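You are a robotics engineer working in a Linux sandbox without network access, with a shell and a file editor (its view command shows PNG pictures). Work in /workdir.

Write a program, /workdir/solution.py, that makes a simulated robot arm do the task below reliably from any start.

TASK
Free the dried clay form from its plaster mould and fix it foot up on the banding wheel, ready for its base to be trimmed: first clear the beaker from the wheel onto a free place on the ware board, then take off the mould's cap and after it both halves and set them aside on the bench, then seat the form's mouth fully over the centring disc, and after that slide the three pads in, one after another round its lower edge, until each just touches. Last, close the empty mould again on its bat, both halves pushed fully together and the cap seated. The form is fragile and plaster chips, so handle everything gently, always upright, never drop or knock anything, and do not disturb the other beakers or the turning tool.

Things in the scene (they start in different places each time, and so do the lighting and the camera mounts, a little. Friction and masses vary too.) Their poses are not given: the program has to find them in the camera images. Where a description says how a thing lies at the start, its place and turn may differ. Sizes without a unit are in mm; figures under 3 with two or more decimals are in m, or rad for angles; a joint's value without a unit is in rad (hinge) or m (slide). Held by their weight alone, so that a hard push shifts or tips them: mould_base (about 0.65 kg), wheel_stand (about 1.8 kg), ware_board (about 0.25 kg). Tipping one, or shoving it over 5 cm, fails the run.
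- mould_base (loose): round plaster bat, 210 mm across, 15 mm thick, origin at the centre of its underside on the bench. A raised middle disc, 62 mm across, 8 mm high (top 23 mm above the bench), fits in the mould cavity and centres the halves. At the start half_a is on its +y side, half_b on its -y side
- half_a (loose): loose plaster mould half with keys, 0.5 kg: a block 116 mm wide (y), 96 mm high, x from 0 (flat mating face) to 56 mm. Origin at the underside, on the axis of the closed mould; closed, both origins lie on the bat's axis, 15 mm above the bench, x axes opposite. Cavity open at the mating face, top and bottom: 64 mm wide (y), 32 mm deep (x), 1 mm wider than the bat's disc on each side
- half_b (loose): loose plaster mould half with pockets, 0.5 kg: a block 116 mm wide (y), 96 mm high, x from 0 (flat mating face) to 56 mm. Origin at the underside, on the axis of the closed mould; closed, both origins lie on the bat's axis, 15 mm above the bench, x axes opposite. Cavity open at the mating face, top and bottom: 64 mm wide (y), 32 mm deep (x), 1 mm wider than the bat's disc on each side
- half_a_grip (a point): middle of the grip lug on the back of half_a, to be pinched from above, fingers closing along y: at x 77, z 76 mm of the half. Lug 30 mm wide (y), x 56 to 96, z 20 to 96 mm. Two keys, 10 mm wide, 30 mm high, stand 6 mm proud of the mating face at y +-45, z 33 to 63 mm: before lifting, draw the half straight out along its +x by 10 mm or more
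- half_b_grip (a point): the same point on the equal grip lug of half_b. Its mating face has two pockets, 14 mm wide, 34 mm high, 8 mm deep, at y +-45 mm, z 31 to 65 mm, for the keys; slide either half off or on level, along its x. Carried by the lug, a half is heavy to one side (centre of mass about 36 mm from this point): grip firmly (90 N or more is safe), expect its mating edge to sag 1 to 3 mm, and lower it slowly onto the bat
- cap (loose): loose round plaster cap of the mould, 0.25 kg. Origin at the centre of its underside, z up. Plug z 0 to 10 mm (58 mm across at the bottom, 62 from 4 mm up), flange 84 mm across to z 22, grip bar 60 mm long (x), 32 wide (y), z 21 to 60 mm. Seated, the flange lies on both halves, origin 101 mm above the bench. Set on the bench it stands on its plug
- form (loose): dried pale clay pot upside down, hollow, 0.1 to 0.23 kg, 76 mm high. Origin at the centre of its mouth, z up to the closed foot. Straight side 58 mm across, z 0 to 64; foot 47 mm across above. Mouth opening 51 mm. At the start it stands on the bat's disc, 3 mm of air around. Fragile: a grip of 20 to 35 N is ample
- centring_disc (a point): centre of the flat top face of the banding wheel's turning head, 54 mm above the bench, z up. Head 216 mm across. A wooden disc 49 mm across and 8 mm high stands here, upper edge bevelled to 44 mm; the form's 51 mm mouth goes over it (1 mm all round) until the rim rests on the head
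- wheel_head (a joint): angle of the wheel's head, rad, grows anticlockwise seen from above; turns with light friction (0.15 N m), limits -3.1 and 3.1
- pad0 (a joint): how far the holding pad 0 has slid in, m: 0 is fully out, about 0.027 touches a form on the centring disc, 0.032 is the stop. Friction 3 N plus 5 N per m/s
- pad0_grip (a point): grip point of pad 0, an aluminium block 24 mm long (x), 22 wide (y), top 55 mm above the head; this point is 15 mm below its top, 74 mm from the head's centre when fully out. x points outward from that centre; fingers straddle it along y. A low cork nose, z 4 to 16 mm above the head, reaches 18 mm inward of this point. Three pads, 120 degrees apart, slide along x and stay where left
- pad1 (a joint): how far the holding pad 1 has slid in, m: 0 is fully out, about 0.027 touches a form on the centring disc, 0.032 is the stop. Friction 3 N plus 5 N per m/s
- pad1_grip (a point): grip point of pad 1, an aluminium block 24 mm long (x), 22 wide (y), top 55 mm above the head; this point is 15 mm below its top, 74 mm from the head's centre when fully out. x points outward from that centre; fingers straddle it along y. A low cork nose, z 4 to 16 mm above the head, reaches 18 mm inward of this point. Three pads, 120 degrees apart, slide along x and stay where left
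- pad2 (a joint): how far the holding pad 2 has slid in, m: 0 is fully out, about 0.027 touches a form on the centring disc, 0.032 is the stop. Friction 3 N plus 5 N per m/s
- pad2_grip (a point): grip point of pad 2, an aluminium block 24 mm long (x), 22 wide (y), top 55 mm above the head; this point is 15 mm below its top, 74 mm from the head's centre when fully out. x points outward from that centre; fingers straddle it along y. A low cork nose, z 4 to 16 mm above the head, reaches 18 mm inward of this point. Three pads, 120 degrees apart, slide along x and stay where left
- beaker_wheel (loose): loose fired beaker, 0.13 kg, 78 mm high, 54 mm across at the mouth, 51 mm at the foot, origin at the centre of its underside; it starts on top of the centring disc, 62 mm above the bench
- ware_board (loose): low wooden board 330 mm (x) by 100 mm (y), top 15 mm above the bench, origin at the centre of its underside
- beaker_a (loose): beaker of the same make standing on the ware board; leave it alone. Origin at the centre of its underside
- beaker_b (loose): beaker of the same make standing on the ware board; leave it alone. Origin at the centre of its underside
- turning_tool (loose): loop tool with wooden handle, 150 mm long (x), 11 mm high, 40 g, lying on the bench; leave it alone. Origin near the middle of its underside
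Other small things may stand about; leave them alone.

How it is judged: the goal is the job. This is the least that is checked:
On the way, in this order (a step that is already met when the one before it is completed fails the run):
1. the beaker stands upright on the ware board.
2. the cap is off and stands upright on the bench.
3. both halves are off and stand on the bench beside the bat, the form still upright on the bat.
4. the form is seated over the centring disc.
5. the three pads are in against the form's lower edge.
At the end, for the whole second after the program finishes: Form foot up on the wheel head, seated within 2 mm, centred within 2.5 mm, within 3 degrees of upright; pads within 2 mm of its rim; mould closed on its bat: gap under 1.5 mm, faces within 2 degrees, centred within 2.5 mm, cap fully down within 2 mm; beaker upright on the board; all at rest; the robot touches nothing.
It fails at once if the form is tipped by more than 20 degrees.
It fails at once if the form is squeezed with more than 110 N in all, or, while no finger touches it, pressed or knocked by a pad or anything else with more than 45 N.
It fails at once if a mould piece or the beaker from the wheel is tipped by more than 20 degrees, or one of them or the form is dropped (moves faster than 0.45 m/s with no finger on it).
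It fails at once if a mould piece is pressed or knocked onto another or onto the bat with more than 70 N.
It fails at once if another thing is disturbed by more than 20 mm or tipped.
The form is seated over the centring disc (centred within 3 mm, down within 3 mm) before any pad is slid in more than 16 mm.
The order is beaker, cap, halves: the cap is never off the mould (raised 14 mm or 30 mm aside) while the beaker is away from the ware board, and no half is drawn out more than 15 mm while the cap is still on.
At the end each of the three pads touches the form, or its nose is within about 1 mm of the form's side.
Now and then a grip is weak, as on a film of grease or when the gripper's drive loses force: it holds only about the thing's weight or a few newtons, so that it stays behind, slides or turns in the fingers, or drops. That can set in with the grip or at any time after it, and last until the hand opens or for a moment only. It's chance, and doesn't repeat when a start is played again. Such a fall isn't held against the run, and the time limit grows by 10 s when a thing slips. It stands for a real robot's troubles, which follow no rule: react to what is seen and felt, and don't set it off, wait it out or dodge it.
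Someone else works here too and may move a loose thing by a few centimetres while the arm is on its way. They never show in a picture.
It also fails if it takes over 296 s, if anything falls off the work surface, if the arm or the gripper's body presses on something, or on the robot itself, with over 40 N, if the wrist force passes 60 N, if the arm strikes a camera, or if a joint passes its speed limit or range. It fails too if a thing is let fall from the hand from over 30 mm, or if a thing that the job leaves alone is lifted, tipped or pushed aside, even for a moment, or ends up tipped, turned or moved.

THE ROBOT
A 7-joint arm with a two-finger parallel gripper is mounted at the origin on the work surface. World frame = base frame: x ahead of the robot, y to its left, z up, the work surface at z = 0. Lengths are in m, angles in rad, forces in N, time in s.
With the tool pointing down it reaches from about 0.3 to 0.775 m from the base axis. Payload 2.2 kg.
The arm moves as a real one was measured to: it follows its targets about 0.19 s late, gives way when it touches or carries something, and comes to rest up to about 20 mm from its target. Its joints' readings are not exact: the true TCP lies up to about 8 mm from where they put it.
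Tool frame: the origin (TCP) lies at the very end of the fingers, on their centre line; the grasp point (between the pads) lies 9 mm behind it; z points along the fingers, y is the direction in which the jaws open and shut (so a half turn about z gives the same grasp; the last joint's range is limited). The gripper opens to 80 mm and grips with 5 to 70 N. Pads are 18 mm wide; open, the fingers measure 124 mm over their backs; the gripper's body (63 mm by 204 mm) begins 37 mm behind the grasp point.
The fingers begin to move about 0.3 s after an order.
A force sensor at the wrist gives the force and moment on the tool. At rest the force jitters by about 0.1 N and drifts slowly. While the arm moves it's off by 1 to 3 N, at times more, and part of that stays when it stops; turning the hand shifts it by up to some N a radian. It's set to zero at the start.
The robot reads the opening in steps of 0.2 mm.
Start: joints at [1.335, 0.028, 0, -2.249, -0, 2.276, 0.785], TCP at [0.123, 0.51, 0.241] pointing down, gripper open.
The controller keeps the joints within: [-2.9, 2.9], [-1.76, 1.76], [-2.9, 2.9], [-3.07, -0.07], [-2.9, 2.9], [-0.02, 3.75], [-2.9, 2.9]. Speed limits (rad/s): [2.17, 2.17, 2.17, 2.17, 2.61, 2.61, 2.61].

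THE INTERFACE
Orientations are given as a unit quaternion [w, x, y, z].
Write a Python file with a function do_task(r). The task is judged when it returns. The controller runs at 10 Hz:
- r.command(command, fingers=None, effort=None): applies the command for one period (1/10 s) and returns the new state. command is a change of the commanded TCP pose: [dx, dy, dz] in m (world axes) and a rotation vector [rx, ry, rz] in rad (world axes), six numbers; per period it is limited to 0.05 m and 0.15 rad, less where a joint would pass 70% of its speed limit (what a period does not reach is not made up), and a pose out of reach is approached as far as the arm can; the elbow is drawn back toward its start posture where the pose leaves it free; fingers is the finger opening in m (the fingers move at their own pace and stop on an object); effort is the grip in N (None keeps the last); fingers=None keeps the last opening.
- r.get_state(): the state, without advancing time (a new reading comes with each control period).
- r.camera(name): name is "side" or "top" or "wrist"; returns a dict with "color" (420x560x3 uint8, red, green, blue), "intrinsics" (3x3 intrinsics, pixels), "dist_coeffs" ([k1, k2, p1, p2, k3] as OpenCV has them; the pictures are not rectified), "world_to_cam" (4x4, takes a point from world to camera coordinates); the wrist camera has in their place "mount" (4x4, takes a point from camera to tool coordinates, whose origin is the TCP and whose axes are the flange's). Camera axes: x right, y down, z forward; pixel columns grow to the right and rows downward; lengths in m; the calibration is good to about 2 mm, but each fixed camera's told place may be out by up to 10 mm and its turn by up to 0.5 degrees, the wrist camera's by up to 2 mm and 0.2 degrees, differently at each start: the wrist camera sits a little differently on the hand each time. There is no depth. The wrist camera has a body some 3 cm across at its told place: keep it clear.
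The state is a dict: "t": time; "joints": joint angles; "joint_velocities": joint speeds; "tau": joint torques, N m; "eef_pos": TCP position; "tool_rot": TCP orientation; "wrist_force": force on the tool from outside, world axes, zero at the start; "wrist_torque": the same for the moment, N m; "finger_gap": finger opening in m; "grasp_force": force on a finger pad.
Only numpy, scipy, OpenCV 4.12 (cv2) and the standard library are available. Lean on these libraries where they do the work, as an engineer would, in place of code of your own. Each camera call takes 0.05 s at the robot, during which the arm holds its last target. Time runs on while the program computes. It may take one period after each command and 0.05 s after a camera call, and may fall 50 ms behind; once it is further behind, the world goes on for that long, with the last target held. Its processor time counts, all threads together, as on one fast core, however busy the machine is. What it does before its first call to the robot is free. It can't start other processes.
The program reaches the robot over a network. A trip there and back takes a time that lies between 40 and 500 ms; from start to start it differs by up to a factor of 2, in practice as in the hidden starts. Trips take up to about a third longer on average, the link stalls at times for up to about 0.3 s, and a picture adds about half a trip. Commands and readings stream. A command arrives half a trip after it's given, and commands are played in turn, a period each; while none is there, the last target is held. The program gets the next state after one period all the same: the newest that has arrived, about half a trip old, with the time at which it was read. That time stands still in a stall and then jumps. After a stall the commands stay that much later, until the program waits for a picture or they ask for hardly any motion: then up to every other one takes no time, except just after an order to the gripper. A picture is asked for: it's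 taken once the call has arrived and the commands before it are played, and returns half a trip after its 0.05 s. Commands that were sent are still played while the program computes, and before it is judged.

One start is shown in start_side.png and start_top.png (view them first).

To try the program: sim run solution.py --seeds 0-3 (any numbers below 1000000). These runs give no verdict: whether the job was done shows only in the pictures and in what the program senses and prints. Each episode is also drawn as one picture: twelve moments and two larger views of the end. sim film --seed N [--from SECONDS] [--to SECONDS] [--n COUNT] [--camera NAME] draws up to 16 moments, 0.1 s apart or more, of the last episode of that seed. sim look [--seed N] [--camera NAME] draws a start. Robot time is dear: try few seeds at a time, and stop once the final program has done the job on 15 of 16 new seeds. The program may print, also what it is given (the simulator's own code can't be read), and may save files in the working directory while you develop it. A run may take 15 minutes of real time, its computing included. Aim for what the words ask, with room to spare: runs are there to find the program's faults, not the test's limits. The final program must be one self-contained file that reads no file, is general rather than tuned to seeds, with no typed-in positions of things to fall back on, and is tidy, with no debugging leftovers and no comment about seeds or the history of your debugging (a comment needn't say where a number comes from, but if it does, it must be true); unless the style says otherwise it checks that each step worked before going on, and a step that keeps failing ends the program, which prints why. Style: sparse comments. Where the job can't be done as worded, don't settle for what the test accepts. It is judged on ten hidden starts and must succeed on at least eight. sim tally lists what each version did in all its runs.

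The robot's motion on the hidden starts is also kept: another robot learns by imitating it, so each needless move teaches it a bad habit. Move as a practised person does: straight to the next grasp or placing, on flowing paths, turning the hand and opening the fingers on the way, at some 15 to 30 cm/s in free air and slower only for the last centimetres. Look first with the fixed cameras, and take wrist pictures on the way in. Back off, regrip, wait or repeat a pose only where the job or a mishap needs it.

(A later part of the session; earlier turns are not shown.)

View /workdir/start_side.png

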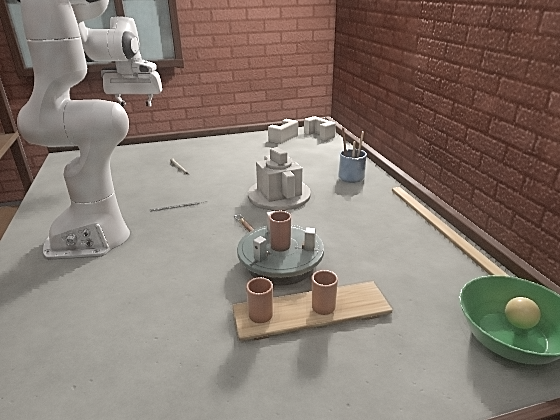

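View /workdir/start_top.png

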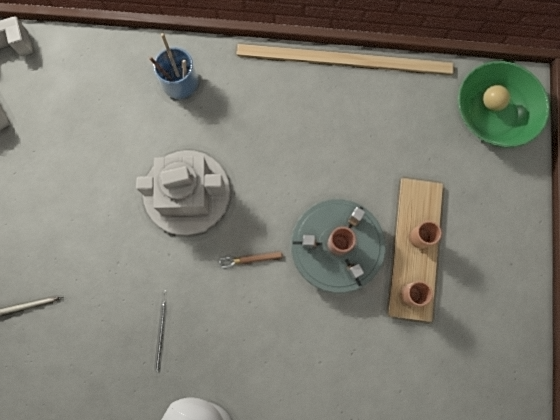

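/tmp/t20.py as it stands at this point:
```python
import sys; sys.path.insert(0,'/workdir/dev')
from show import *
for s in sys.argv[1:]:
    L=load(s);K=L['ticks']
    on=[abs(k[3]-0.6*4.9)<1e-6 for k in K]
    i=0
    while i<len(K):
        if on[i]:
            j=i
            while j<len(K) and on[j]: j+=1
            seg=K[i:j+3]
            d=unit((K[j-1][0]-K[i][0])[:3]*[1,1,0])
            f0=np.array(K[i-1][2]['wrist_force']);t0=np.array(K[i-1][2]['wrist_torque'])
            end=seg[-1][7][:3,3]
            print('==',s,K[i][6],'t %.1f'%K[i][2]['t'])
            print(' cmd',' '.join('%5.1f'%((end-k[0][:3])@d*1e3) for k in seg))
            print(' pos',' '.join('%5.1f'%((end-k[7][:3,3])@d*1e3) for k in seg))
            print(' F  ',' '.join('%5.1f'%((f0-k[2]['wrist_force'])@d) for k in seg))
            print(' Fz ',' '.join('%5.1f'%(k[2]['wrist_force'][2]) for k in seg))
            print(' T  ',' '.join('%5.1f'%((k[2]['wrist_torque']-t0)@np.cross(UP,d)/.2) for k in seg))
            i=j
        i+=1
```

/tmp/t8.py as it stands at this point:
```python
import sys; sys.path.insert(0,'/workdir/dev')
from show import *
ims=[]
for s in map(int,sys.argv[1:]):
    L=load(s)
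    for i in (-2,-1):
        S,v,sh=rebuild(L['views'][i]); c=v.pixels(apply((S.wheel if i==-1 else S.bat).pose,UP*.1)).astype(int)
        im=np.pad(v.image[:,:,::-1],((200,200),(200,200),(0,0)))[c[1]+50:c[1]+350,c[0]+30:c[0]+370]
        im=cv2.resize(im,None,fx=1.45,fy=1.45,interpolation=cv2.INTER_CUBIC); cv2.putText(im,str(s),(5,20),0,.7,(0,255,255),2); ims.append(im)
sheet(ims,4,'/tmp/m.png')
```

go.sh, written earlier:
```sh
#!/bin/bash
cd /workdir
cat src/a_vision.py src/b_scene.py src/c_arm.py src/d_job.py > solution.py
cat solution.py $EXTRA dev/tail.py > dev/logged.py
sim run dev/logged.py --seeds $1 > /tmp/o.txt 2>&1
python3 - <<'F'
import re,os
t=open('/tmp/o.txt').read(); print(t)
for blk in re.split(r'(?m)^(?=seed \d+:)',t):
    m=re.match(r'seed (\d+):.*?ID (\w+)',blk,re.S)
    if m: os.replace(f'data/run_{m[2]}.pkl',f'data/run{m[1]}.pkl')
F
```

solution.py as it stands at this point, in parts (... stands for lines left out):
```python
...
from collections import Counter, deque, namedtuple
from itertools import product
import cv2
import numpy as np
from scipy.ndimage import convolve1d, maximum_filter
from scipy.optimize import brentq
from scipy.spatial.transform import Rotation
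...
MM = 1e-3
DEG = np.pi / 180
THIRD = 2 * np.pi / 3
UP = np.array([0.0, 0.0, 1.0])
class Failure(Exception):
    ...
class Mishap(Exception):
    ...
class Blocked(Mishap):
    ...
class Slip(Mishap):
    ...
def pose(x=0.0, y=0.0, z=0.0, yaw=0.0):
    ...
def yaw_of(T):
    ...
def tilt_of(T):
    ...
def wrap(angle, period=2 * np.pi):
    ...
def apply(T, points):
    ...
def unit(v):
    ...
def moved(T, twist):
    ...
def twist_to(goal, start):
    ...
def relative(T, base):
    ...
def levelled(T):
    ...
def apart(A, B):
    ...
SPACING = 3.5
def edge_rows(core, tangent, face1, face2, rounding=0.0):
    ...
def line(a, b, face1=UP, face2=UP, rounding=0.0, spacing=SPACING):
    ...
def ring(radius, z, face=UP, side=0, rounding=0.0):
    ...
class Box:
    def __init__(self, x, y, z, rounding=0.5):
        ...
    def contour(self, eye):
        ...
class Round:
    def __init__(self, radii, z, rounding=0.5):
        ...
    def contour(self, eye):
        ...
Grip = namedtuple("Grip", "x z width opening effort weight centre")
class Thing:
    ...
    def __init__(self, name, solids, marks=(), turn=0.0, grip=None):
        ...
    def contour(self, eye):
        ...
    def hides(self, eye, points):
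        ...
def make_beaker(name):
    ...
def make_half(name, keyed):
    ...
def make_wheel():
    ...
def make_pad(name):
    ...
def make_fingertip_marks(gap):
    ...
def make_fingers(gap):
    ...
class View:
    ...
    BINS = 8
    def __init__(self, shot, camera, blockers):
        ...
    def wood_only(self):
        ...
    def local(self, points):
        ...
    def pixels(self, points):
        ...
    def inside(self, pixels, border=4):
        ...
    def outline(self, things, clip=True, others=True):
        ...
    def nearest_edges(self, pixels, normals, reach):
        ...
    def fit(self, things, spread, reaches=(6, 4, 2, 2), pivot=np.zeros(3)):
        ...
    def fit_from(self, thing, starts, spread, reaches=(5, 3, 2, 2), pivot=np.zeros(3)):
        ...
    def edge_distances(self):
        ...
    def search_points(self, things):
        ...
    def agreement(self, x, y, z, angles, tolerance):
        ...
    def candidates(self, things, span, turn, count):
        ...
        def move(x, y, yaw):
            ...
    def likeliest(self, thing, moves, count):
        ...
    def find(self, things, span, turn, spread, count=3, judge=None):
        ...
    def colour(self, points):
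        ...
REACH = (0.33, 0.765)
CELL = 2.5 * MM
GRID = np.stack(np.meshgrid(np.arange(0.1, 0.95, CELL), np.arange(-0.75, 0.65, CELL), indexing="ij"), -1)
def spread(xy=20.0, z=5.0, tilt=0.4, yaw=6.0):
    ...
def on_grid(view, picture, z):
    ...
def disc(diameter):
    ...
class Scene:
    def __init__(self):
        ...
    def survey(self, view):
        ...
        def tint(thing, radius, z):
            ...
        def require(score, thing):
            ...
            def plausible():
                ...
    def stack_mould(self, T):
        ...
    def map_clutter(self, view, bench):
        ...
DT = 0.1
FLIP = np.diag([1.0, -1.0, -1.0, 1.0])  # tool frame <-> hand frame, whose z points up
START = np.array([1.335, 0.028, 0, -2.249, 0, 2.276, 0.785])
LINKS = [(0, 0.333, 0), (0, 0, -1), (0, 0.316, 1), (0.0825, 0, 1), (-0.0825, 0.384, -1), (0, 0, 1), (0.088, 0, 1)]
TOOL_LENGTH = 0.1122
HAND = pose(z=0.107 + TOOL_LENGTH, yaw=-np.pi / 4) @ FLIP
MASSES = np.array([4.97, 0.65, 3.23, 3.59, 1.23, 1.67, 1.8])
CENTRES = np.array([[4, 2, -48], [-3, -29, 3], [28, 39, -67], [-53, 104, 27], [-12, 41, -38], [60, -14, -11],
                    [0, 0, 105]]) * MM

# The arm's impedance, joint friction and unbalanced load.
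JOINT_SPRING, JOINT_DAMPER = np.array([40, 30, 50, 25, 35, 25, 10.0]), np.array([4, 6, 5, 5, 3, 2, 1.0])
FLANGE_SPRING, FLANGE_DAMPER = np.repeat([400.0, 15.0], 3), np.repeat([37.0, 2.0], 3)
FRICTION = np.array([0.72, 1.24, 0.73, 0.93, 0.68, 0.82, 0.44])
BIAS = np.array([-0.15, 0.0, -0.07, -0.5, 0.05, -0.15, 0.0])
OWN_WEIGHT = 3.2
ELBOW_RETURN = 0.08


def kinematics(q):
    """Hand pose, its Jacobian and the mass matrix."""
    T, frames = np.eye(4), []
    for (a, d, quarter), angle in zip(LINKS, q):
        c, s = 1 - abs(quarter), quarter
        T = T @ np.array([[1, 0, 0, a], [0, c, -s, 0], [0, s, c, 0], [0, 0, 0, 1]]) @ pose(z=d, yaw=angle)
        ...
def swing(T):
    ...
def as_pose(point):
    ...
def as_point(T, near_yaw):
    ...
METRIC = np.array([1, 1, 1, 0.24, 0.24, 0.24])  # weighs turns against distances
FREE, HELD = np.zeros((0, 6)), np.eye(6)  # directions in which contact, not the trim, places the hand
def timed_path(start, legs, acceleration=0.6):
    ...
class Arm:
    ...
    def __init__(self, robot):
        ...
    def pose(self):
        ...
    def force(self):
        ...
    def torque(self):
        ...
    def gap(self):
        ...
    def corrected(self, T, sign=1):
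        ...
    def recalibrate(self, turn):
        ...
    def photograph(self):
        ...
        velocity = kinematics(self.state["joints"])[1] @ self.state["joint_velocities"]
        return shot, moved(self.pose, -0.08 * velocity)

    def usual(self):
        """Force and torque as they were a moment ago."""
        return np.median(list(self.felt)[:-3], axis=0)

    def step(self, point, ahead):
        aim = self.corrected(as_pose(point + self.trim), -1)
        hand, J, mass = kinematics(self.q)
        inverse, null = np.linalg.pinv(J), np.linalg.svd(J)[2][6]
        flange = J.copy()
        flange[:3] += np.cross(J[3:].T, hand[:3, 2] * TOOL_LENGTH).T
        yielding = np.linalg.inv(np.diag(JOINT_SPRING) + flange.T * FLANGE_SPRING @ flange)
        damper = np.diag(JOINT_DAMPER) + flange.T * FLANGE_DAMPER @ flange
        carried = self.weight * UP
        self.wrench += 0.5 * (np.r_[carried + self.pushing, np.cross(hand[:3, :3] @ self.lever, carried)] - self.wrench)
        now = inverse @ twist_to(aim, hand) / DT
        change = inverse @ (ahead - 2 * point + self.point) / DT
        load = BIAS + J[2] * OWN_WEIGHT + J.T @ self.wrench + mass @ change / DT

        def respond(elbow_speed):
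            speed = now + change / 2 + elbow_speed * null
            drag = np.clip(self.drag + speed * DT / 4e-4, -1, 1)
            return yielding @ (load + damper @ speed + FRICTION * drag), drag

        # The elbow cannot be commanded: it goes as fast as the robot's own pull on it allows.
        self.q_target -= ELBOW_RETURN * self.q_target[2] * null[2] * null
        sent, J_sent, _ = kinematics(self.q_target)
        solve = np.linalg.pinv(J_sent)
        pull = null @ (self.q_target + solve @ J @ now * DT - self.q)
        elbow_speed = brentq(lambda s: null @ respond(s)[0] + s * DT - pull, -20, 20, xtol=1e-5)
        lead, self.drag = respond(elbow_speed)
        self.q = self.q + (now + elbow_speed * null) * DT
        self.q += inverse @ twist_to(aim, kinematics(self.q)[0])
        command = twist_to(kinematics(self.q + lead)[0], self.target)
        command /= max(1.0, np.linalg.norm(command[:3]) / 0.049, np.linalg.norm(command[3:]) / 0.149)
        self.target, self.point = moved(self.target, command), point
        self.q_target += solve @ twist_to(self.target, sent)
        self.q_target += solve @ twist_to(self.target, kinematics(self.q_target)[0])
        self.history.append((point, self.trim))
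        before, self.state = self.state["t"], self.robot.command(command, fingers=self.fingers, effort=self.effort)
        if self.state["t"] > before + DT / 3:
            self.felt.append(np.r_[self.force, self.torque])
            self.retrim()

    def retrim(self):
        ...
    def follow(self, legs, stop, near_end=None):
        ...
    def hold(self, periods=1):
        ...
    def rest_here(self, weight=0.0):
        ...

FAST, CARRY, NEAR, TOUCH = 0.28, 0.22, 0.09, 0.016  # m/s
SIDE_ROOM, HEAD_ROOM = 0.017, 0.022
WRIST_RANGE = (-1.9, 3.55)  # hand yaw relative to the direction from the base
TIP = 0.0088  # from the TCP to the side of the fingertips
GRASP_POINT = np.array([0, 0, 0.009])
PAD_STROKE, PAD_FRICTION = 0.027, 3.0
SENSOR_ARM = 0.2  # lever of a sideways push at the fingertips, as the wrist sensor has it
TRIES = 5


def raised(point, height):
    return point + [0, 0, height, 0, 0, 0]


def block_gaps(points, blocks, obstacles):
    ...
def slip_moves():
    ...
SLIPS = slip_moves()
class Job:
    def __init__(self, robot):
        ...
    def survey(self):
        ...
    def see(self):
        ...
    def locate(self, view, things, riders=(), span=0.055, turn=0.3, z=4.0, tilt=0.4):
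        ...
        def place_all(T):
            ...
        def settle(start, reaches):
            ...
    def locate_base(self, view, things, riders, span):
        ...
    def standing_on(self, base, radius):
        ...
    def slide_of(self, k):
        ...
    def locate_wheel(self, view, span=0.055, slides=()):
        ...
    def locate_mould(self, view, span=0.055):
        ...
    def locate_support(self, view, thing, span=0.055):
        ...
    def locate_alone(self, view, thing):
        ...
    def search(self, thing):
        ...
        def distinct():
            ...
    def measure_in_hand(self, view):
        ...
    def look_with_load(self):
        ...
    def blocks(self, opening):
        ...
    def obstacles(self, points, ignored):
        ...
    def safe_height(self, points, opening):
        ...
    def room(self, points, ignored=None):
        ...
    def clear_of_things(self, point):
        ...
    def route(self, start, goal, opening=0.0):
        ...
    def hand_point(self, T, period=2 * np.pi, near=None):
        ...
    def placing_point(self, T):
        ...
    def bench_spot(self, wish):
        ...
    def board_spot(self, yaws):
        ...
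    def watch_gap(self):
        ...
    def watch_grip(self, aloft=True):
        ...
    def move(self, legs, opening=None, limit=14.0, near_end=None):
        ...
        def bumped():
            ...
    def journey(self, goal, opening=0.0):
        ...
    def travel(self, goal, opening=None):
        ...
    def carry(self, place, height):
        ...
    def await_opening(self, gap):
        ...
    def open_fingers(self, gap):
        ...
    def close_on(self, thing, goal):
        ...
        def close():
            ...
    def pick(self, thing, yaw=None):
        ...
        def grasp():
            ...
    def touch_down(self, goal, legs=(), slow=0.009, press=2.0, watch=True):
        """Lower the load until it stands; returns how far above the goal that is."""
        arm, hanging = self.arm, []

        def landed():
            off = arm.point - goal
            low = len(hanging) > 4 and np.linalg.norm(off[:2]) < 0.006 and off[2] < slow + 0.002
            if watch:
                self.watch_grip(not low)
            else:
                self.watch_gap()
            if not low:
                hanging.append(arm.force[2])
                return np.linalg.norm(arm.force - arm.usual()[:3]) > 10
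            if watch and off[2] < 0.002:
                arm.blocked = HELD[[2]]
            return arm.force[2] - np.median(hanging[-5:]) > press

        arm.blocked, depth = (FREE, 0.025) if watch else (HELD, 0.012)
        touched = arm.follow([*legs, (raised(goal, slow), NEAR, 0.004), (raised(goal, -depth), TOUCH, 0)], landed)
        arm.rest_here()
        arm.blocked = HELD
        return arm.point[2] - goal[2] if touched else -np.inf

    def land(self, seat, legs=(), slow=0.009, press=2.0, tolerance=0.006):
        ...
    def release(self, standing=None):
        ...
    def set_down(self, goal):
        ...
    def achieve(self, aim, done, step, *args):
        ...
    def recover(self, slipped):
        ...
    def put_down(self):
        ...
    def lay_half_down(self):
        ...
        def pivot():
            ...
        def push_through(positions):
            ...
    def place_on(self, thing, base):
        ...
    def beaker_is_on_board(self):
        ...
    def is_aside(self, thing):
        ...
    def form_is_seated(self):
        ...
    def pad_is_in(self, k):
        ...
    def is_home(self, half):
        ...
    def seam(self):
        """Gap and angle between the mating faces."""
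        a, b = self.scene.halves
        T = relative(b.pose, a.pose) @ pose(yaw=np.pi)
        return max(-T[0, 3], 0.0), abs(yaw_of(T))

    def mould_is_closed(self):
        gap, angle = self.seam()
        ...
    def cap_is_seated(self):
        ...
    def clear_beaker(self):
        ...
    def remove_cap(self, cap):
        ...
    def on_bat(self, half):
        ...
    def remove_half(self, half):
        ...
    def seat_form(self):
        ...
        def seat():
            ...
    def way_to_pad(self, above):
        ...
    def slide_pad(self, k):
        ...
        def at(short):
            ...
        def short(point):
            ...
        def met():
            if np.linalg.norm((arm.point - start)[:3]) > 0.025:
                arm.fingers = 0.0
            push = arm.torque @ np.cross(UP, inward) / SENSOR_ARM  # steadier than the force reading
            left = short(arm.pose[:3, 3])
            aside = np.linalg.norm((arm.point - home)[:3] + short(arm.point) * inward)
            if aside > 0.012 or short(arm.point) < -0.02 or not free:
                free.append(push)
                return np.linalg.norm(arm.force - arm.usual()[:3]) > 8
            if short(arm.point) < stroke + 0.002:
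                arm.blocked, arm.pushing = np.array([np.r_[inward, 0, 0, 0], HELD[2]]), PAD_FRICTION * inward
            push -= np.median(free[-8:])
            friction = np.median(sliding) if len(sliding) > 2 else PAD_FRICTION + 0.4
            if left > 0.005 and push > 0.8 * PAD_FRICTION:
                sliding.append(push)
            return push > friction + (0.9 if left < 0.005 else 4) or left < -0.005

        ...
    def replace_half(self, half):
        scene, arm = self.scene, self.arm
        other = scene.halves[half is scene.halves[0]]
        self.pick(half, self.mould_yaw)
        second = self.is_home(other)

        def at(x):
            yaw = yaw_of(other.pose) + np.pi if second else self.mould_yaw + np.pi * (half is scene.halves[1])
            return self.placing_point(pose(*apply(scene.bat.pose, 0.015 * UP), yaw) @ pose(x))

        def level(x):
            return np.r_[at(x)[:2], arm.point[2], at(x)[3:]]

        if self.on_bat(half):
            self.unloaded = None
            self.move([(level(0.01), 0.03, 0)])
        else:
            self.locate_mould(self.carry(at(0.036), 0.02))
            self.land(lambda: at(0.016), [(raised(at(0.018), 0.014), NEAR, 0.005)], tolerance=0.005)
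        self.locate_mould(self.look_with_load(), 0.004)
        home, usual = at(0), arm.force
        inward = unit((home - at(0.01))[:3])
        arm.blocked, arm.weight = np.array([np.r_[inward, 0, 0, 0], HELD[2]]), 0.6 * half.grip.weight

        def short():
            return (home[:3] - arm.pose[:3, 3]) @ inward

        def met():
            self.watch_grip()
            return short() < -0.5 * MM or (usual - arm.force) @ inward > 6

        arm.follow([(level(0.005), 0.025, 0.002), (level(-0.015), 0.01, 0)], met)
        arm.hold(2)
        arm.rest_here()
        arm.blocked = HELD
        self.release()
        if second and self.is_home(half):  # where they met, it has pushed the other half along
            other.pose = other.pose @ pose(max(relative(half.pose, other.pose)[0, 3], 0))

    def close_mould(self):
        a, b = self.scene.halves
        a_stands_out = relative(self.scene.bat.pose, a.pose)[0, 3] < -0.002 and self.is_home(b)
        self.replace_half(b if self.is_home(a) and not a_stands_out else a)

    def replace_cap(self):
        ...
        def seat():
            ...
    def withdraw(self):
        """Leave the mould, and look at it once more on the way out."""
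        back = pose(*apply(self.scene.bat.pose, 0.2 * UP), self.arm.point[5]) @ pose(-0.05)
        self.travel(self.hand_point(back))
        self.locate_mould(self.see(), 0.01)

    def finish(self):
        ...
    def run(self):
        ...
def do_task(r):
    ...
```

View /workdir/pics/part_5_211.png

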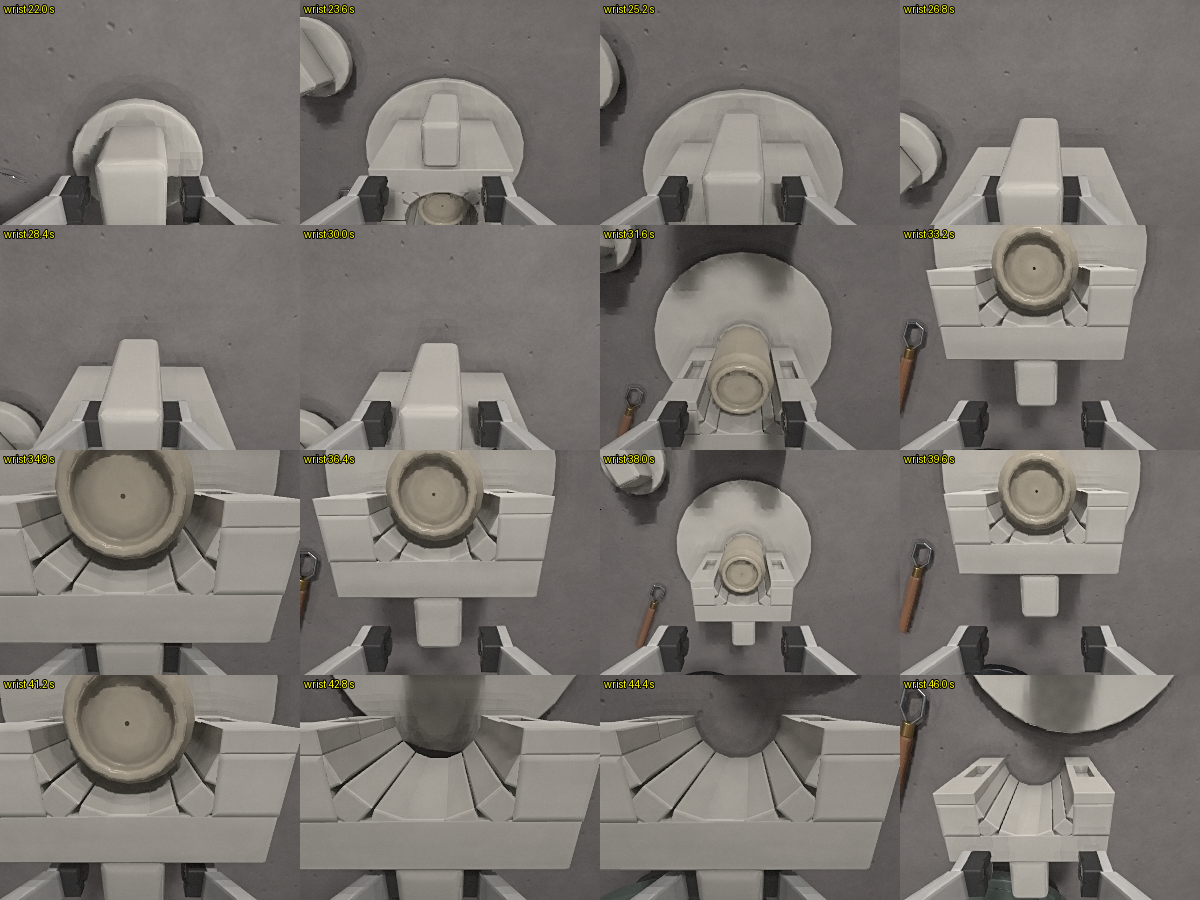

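```bash
cd /workdir && cp solution.py dev/v20.py && cat dev/ed.py && python3 - <<'E'
import sys; sys.path.insert(0,'dev')
from ed import *
sub(D,'''            yaw = yaw_of(other.pose) + np.pi if second else self.mould_yaw + np.pi * (half is scene.halves[1])
            return self.placing_point(pose(*apply(scene.bat.pose, 0.015 * UP), yaw) @ pose(x))
''','''            yaw = yaw_of(other.pose) + np.pi if second else self.mould_yaw + np.pi * (half is scene.halves[1])
            leaning = moved(pose(x), [0, 0, 0, 0, LEAN * second, 0])
            return self.placing_point(pose(*apply(scene.bat.pose, 0.015 * UP), yaw) @ leaning)
''')
sub(D,'''TRIES = 5
''','''LEAN = 0.6 * DEG  # backward, so that the second half meets the first at the bottom and settles shut
TRIES = 5
''')
sub(D,'''        home, usual = at(0), arm.force
''','''        home, usual, pushes = at(0), arm.force, []
''')
sub(D,'''            return short() < -0.5 * MM or (usual - arm.force) @ inward > 6
''','''            pushes.append(arm.push_along(inward))
            felt = len(pushes) > 6 and pushes[-1] > np.median(pushes[4:]) + 0.8
            return (felt and short() < -0.5 * MM) or (usual - arm.force) @ inward > 6
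''')
sub(D,'''        arm.blocked = HELD
        self.release()
        if second''','''        arm.blocked = HELD
        for thing in (scene.bat, *self.standing_on(scene.bat, 0.012)):  # the bat's disc stops it 1 mm past the middle
            thing.pose = moved(thing.pose, max(-short() - MM, 0) * inward)
        self.release()
        if second''')
sub(D,'''            push = arm.torque @ np.cross(UP, inward) / SENSOR_ARM  # steadier than the force reading
            left = short(arm.pose[:3, 3])
''','''            push, left = arm.push_along(inward), short(arm.pose[:3, 3])
''')
sub(D,'''SENSOR_ARM = 0.2  # lever of a sideways push at the fingertips, as the wrist sensor has it
''','')
sub(C,'''ELBOW_RETURN = 0.08
''','''ELBOW_RETURN = 0.08
SENSOR_ARM = 0.2  # lever of a sideways push at the fingertips, as the wrist sensor has it
''')
sub(C,'''    def step(self, point, ahead):''','''    def push_along(self, direction):
        """Level push of the fingertips, from the torque, which is steadier than the force reading."""
        return self.torque @ np.cross(UP, direction) / SENSOR_ARM

    def step(self, point, ahead):''')
sub(D,'''        a, b = self.scene.halves
        a_stands_out''','''        a, b = self.scene.halves
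        if not self.held and self.on_bat(a) and self.on_bat(b):  # the view from above is surer than the close one
            self.withdraw()
            if self.mould_is_closed():
                return
        a_stands_out''')
sub(D,'"""Leave the mould, and look at it once more on the way out."""','"""Leave the mould, and look at it on the way out."""')
E
cat src/a_vision.py src/b_scene.py src/c_arm.py src/d_job.py > solution.py; python3 -m pyflakes solution.py; awk 'length>120' solution.py; diff dev/v20.py solution.py; cat dev/inj_move.py; sed -n '/^def make_bat/,/^$/p;/bat = /p' src/b_scene.py
```

```text
V='/workdir/src/a_vision.py';B='/workdir/src/b_scene.py';C='/workdir/src/c_arm.py';D='/workdir/src/d_job.py'
def sub(f,a,b):
    s=open(f).read(); assert s.count(a)>=1,(f,a); open(f,'w').write(s.replace(a,b))
def between(f,a,b,new):
    s=open(f).read(); i=s.index(a); j=s.index(b,i); open(f,'w').write(s[:i]+new+s[j:])
571a572
> SENSOR_ARM = 0.2  # lever of a sideways push at the fingertips, as the wrist sensor has it
697a699,702
>     def push_along(self, direction):
>         """Level push of the fingertips, from the torque, which is steadier than the force reading."""
>         return self.torque @ np.cross(UP, direction) / SENSOR_ARM
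> 
790c795
< SENSOR_ARM = 0.2  # lever of a sideways push at the fingertips, as the wrist sensor has it
---
> LEAN = 0.6 * DEG  # backward, so that the second half meets the first at the bottom and settles shut
1521,1522c1526
<             push = arm.torque @ np.cross(UP, inward) / SENSOR_ARM  # steadier than the force reading
<             left = short(arm.pose[:3, 3])
---
>             push, left = arm.push_along(inward), short(arm.pose[:3, 3])
1555c1559,1560
<             return self.placing_point(pose(*apply(scene.bat.pose, 0.015 * UP), yaw) @ pose(x))
---
>             leaning = moved(pose(x), [0, 0, 0, 0, LEAN * second, 0])
>             return self.placing_point(pose(*apply(scene.bat.pose, 0.015 * UP), yaw) @ leaning)
1567c1572
<         home, usual = at(0), arm.force
---
>         home, usual, pushes = at(0), arm.force, []
1576c1581,1583
<             return short() < -0.5 * MM or (usual - arm.force) @ inward > 6
---
>             pushes.append(arm.push_along(inward))
>             felt = len(pushes) > 6 and pushes[-1] > np.median(pushes[4:]) + 0.8
>             return (felt and short() < -0.5 * MM) or (usual - arm.force) @ inward > 6
1581a1589,1590
>         for thing in (scene.bat, *self.standing_on(scene.bat, 0.012)):  # the bat's disc stops it 1 mm past the middle
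>             thing.pose = moved(thing.pose, max(-short() - MM, 0) * inward)
1587a1597,1600
>         if not self.held and self.on_bat(a) and self.on_bat(b):  # the view from above is surer than the close one
>             self.withdraw()
>             if self.mould_is_closed():
>                 return
1608c1621
<         """Leave the mould, and look at it once more on the way out."""
---
>         """Leave the mould, and look at it on the way out."""


_g = np.random.default_rng(1)
def _shift(things, yaw):
    a = _g.uniform(0, 6.28); T = things[0].pose
    S = moved(T, [.035 * np.cos(a), .035 * np.sin(a), 0, 0, 0, yaw]) @ np.linalg.inv(T)
    for t in things: t.pose = S @ t.pose
    print('INJECT shift', things[0].name, np.round(things[0].pose[:2, 3] - T[:2, 3], 3))
_pk, _cy, _seen = Job.pick, Job.carry, set()
def _pick(j, t, yaw=None):
    s = j.scene; key = (t.name, j.is_aside(t))
    if key not in _seen and j.held is None:
        _seen.add(key)
        if t is s.beaker: _shift([s.wheel, *j.standing_on(s.wheel, .04)], .1)
        elif key[1]: _shift([t], _g.choice([-.3, .3]))
        elif t in (s.cap, s.form): _shift([s.bat, *j.standing_on(s.bat, .012)], .1)
    _pk(j, t, yaw)
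def _carry(j, place, h):
    s = j.scene; key = ('c', j.held.name)
    if key not in _seen:
        _seen.add(key)
        g = [s.board, *s.ware] if j.held is s.beaker else [s.wheel, *s.pads] if j.held is s.form else [s.bat, *j.standing_on(s.bat, .012)]
        b = g[0].pose; _shift(g, 0); place = place + np.r_[(g[0].pose - b)[:3, 3], 0, 0, 0]
    return _cy(j, place, h)
Job.pick, Job.carry = _pick, _carry
_sl, _n2 = Job.slide_pad, []
def _slide(j, k):
    _n2.append(k); p = j.scene.pads[k]; b = p.pose
    _sl(j, k)
    if len(_n2) in (1, 4):
        p.pose = b; j.lost.add(p); raise Mishap('INJECT pad doubt')
Job.slide_pad = _slide
        self.bat = Thing("bat", [Round(104.7, (3, 14), 1), Round(30.8, (14, 22.5), 1.5)])
```

```bash
cd /workdir && python3 - <<'E'
import sys; sys.path.insert(0,'dev')
from ed import *
sub(D,'''        if not self.held and self.on_bat(a) and self.on_bat(b):  # the view from above is surer than the close one
''','''        if {a, b} <= set(self.standing_on(self.scene.bat, 0.006)):  # the view from above is surer than the close one
''')
E
cat > dev/inj_close.py <<'E'


_lm, _k = Job.locate_mould, []
def _locate(j, view, span=0.055):
    _lm(j, view, span)
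    if span == 0.004 and j.held in j.scene.halves and j.held not in _k:
        _k.append(j.held); d = j.held.pose[:3, 0] * [1, 1, 0] * 0.007
        for t in (j.scene.bat, *j.standing_on(j.scene.bat, .012)): t.pose = moved(t.pose, d)
        print('INJECT bat seen 7 mm too near')
Job.locate_mould = _locate
_wd, _w = Job.withdraw, []
def _withdraw(j):
    _wd(j); _w.append(0)
    if len(_w) <= 2:
        b = j.scene.halves[1]; b.pose = b.pose @ pose(0.002); print('INJECT seam')
Job.withdraw = _withdraw
E
EXTRA=dev/inj_close.py dev/go.sh 210 | tail; python3 /tmp/t20.py 210; python3 dev/show.py 210 ev 60 130 | grep -E "CLOSED|CHECK|PRINT|touch"; python3 /tmp/t8.py 210
```

View /tmp/m.png

```text
    101.4 Mishap: the bat is not seen where it should be.
    102.6 Mishap: the bat is not seen where it should be.
    103.9 Mishap: the bat is not seen where it should be.
    105.2 Mishap: the bat is not seen where it should be.
    105.2 Stopped: 5 tries have not brought it about that the capped mould is closed; in the last, the bat is not seen where it should be.
    job time 105.2
    ID efe7f1
seed 210 drawn, picture: /workdir/pics/film_72_210.png
1 run

== 210 half a t 69.0
 cmd  17.8  17.3  16.3  15.1  13.6  12.4  11.3  10.4   9.4   8.4   7.4   6.5   5.5   4.5   3.6   2.6   1.6   0.7  -0.3  -1.3  -2.3  -3.2  -4.0  -4.7  -5.1  -5.3  -5.3  -5.3  -5.3  -0.0  -0.0  -0.0
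 pos  18.0  18.0  18.0  17.7  17.5  17.3  16.9  16.0  14.9  14.1  13.7  13.2  12.0  11.0   9.6   8.6   7.7   6.9   5.9   5.0   4.0   3.1   2.1   1.2   0.4  -0.0  -0.0   0.0  -0.0   0.0  -0.0   0.0
 F    -0.2  -0.2  -0.0   1.0   1.4   1.6   1.5   1.8   1.6   1.7   1.9   2.0   1.6   1.4   1.6   1.9   1.9   1.8   1.5   1.9   1.6   1.7   1.5   1.7   1.8   2.4   2.3   2.5   2.5   2.6   2.4   2.3
 Fz   -1.6  -1.6  -2.0  -4.1  -3.3  -2.8  -3.0  -2.9  -2.5  -2.9  -3.0  -2.7  -3.1  -2.5  -2.9  -2.8  -3.2  -2.9  -2.7  -3.1  -2.8  -2.8  -2.8  -2.9  -2.6  -3.0  -2.8  -2.6  -2.8  -2.7  -2.7  -2.6
 T    -0.5  -0.6  -0.5   1.2   1.4   1.4   2.0   1.8   1.8   1.7   1.8   1.7   1.8   1.7   1.7   1.7   1.8   1.8   1.7   1.8   1.9   1.7   1.8   1.7   1.6   2.3   2.6   2.7   2.6   2.6   2.6   2.6
== 210 half b t 81.4
 cmd  15.4  14.7  13.4  11.7  10.1   8.7   7.6   6.6   5.6   4.6   3.6   2.6   1.6   0.6  -0.4  -1.3  -2.3  -3.3  -4.3  -4.3  -4.3   0.1   0.1   0.1
 pos  15.6  15.6  15.6  15.4  14.7  13.3  12.1  10.4   9.2   8.6   7.3   6.5   5.9   5.0   4.2   3.1   2.0   1.1   0.2   0.1   0.1   0.0   0.1   0.0
 F     0.5   0.4  -0.1   0.1   0.0   0.3   0.3   0.1   0.2   0.4   0.1   0.3   0.1   0.3   0.1   0.3   0.4   0.4   1.4   1.6   1.9   2.1   2.1   2.2
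 Fz    0.2   0.4  -1.2  -3.7  -3.8  -3.6  -3.8  -4.1  -4.1  -3.2  -3.4  -3.5  -3.4  -3.2  -3.5  -3.6  -3.5  -3.5  -3.0  -3.7  -3.6  -3.8  -3.7  -3.7
 T     0.4   0.4   0.1   0.6   0.5   0.7   0.6   0.6   0.6   0.7   0.8   0.8   0.8   0.8   0.8   0.8   0.9   0.8   2.4   2.4   2.7   3.0   3.0   3.0
68.5 touch_down -> 0.4 mm
68.8 PRINT INJECT bat seen 7 mm too near
80.9 touch_down -> 0.7 mm
81.2 PRINT INJECT bat seen 7 mm too near
84.1 CLOSED? gap -0.0 lat 0.0 ang -0.6 a [ 0.8 -0.5 15. ] b [ 0.8 -0.5 15.2]
84.1 CLOSED? gap -0.0 lat 0.0 ang -0.6 a [ 0.8 -0.5 15. ] b [ 0.8 -0.5 15.2]
93.1 touch_down -> -0.3 mm
94.0 CHECK cap_is_seated cap [-2.000e-01 -1.000e-01  1.007e+02] tilt 0.2
94.0 CLOSED? gap -0.5 lat 0.1 ang -0.6 a [ 0.1 -0.8 15. ] b [ 0.6 -0.7 15.2]
94.0 CHECK cap_is_seated cap [-2.000e-01 -1.000e-01  1.007e+02] tilt 0.2
95.7 PRINT INJECT seam
95.7 CLOSED? gap 1.9 lat 0.8 ang -0.0 a [ 0.3 -0.8 15. ] b [-1.5  0.  15.1]
95.7 PRINT Mishap: the check that the capped mould is closed has failed.
95.7 CLOSED? gap 1.9 lat 0.8 ang -0.0 a [ 0.3 -0.8 15. ] b [-1.5  0.  15.1]
95.7 CLOSED? gap 1.9 lat 0.8 ang -0.0 a [ 0.3 -0.8 15. ] b [-1.5  0.  15.1]
96.7 PRINT INJECT seam
96.7 CLOSED? gap 2.0 lat 1.1 ang 0.2 a [ 0.2 -0.9 15. ] b [-1.7  0.3 15. ]
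101.4 PRINT Mishap: the bat is not seen where it should be.
101.8 CLOSED? gap 7.8 lat 0.5 ang 0.1 a [ 1.3 -1.  15. ] b [1000. 1000. 1000.]
101.8 CLOSED? gap 7.8 lat 0.5 ang 0.1 a [ 1.3 -1.  15. ] b [1000. 1000. 1000.]
102.6 PRINT Mishap: the bat is not seen where it should be.
103.0 CLOSED? gap 9.3 lat 0.7 ang 0.1 a [ 1.3 -1.  15. ] b [1000. 1000. 1000.]
103.0 CLOSED? gap 9.3 lat 0.7 ang 0.1 a [ 1.3 -1.  15. ] b [1000. 1000. 1000.]
103.9 PRINT Mishap: the bat is not seen where it should be.
104.3 CLOSED? gap 10.7 lat 0.8 ang 0.0 a [ 1.3 -1.  15. ] b [1000. 1000. 1000.]
104.3 CLOSED? gap 10.7 lat 0.8 ang 0.0 a [ 1.3 -1.  15. ] b [1000. 1000. 1000.]
105.2 PRINT Mishap: the bat is not seen where it should be.
105.2 PRINT Stopped: 5 tries have not brought it about that the capped mould is closed; in the last, the bat is not seen where it should be.
Traceback (most recent call last):
  File "/tmp/t8.py", line 9, in <module>
    im=cv2.resize(im,None,fx=1.45,fy=1.45,interpolation=cv2.INTER_CUBIC); cv2.putText(im,str(s),(5,20),0,.7,(0,255,255),2); ims.append(im)
cv2.error: OpenCV(4.12.0) /io/opencv/modules/imgproc/src/resize.cpp:4208: error: (-215:Assertion failed) !ssize.empty() in function 'resize'
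```

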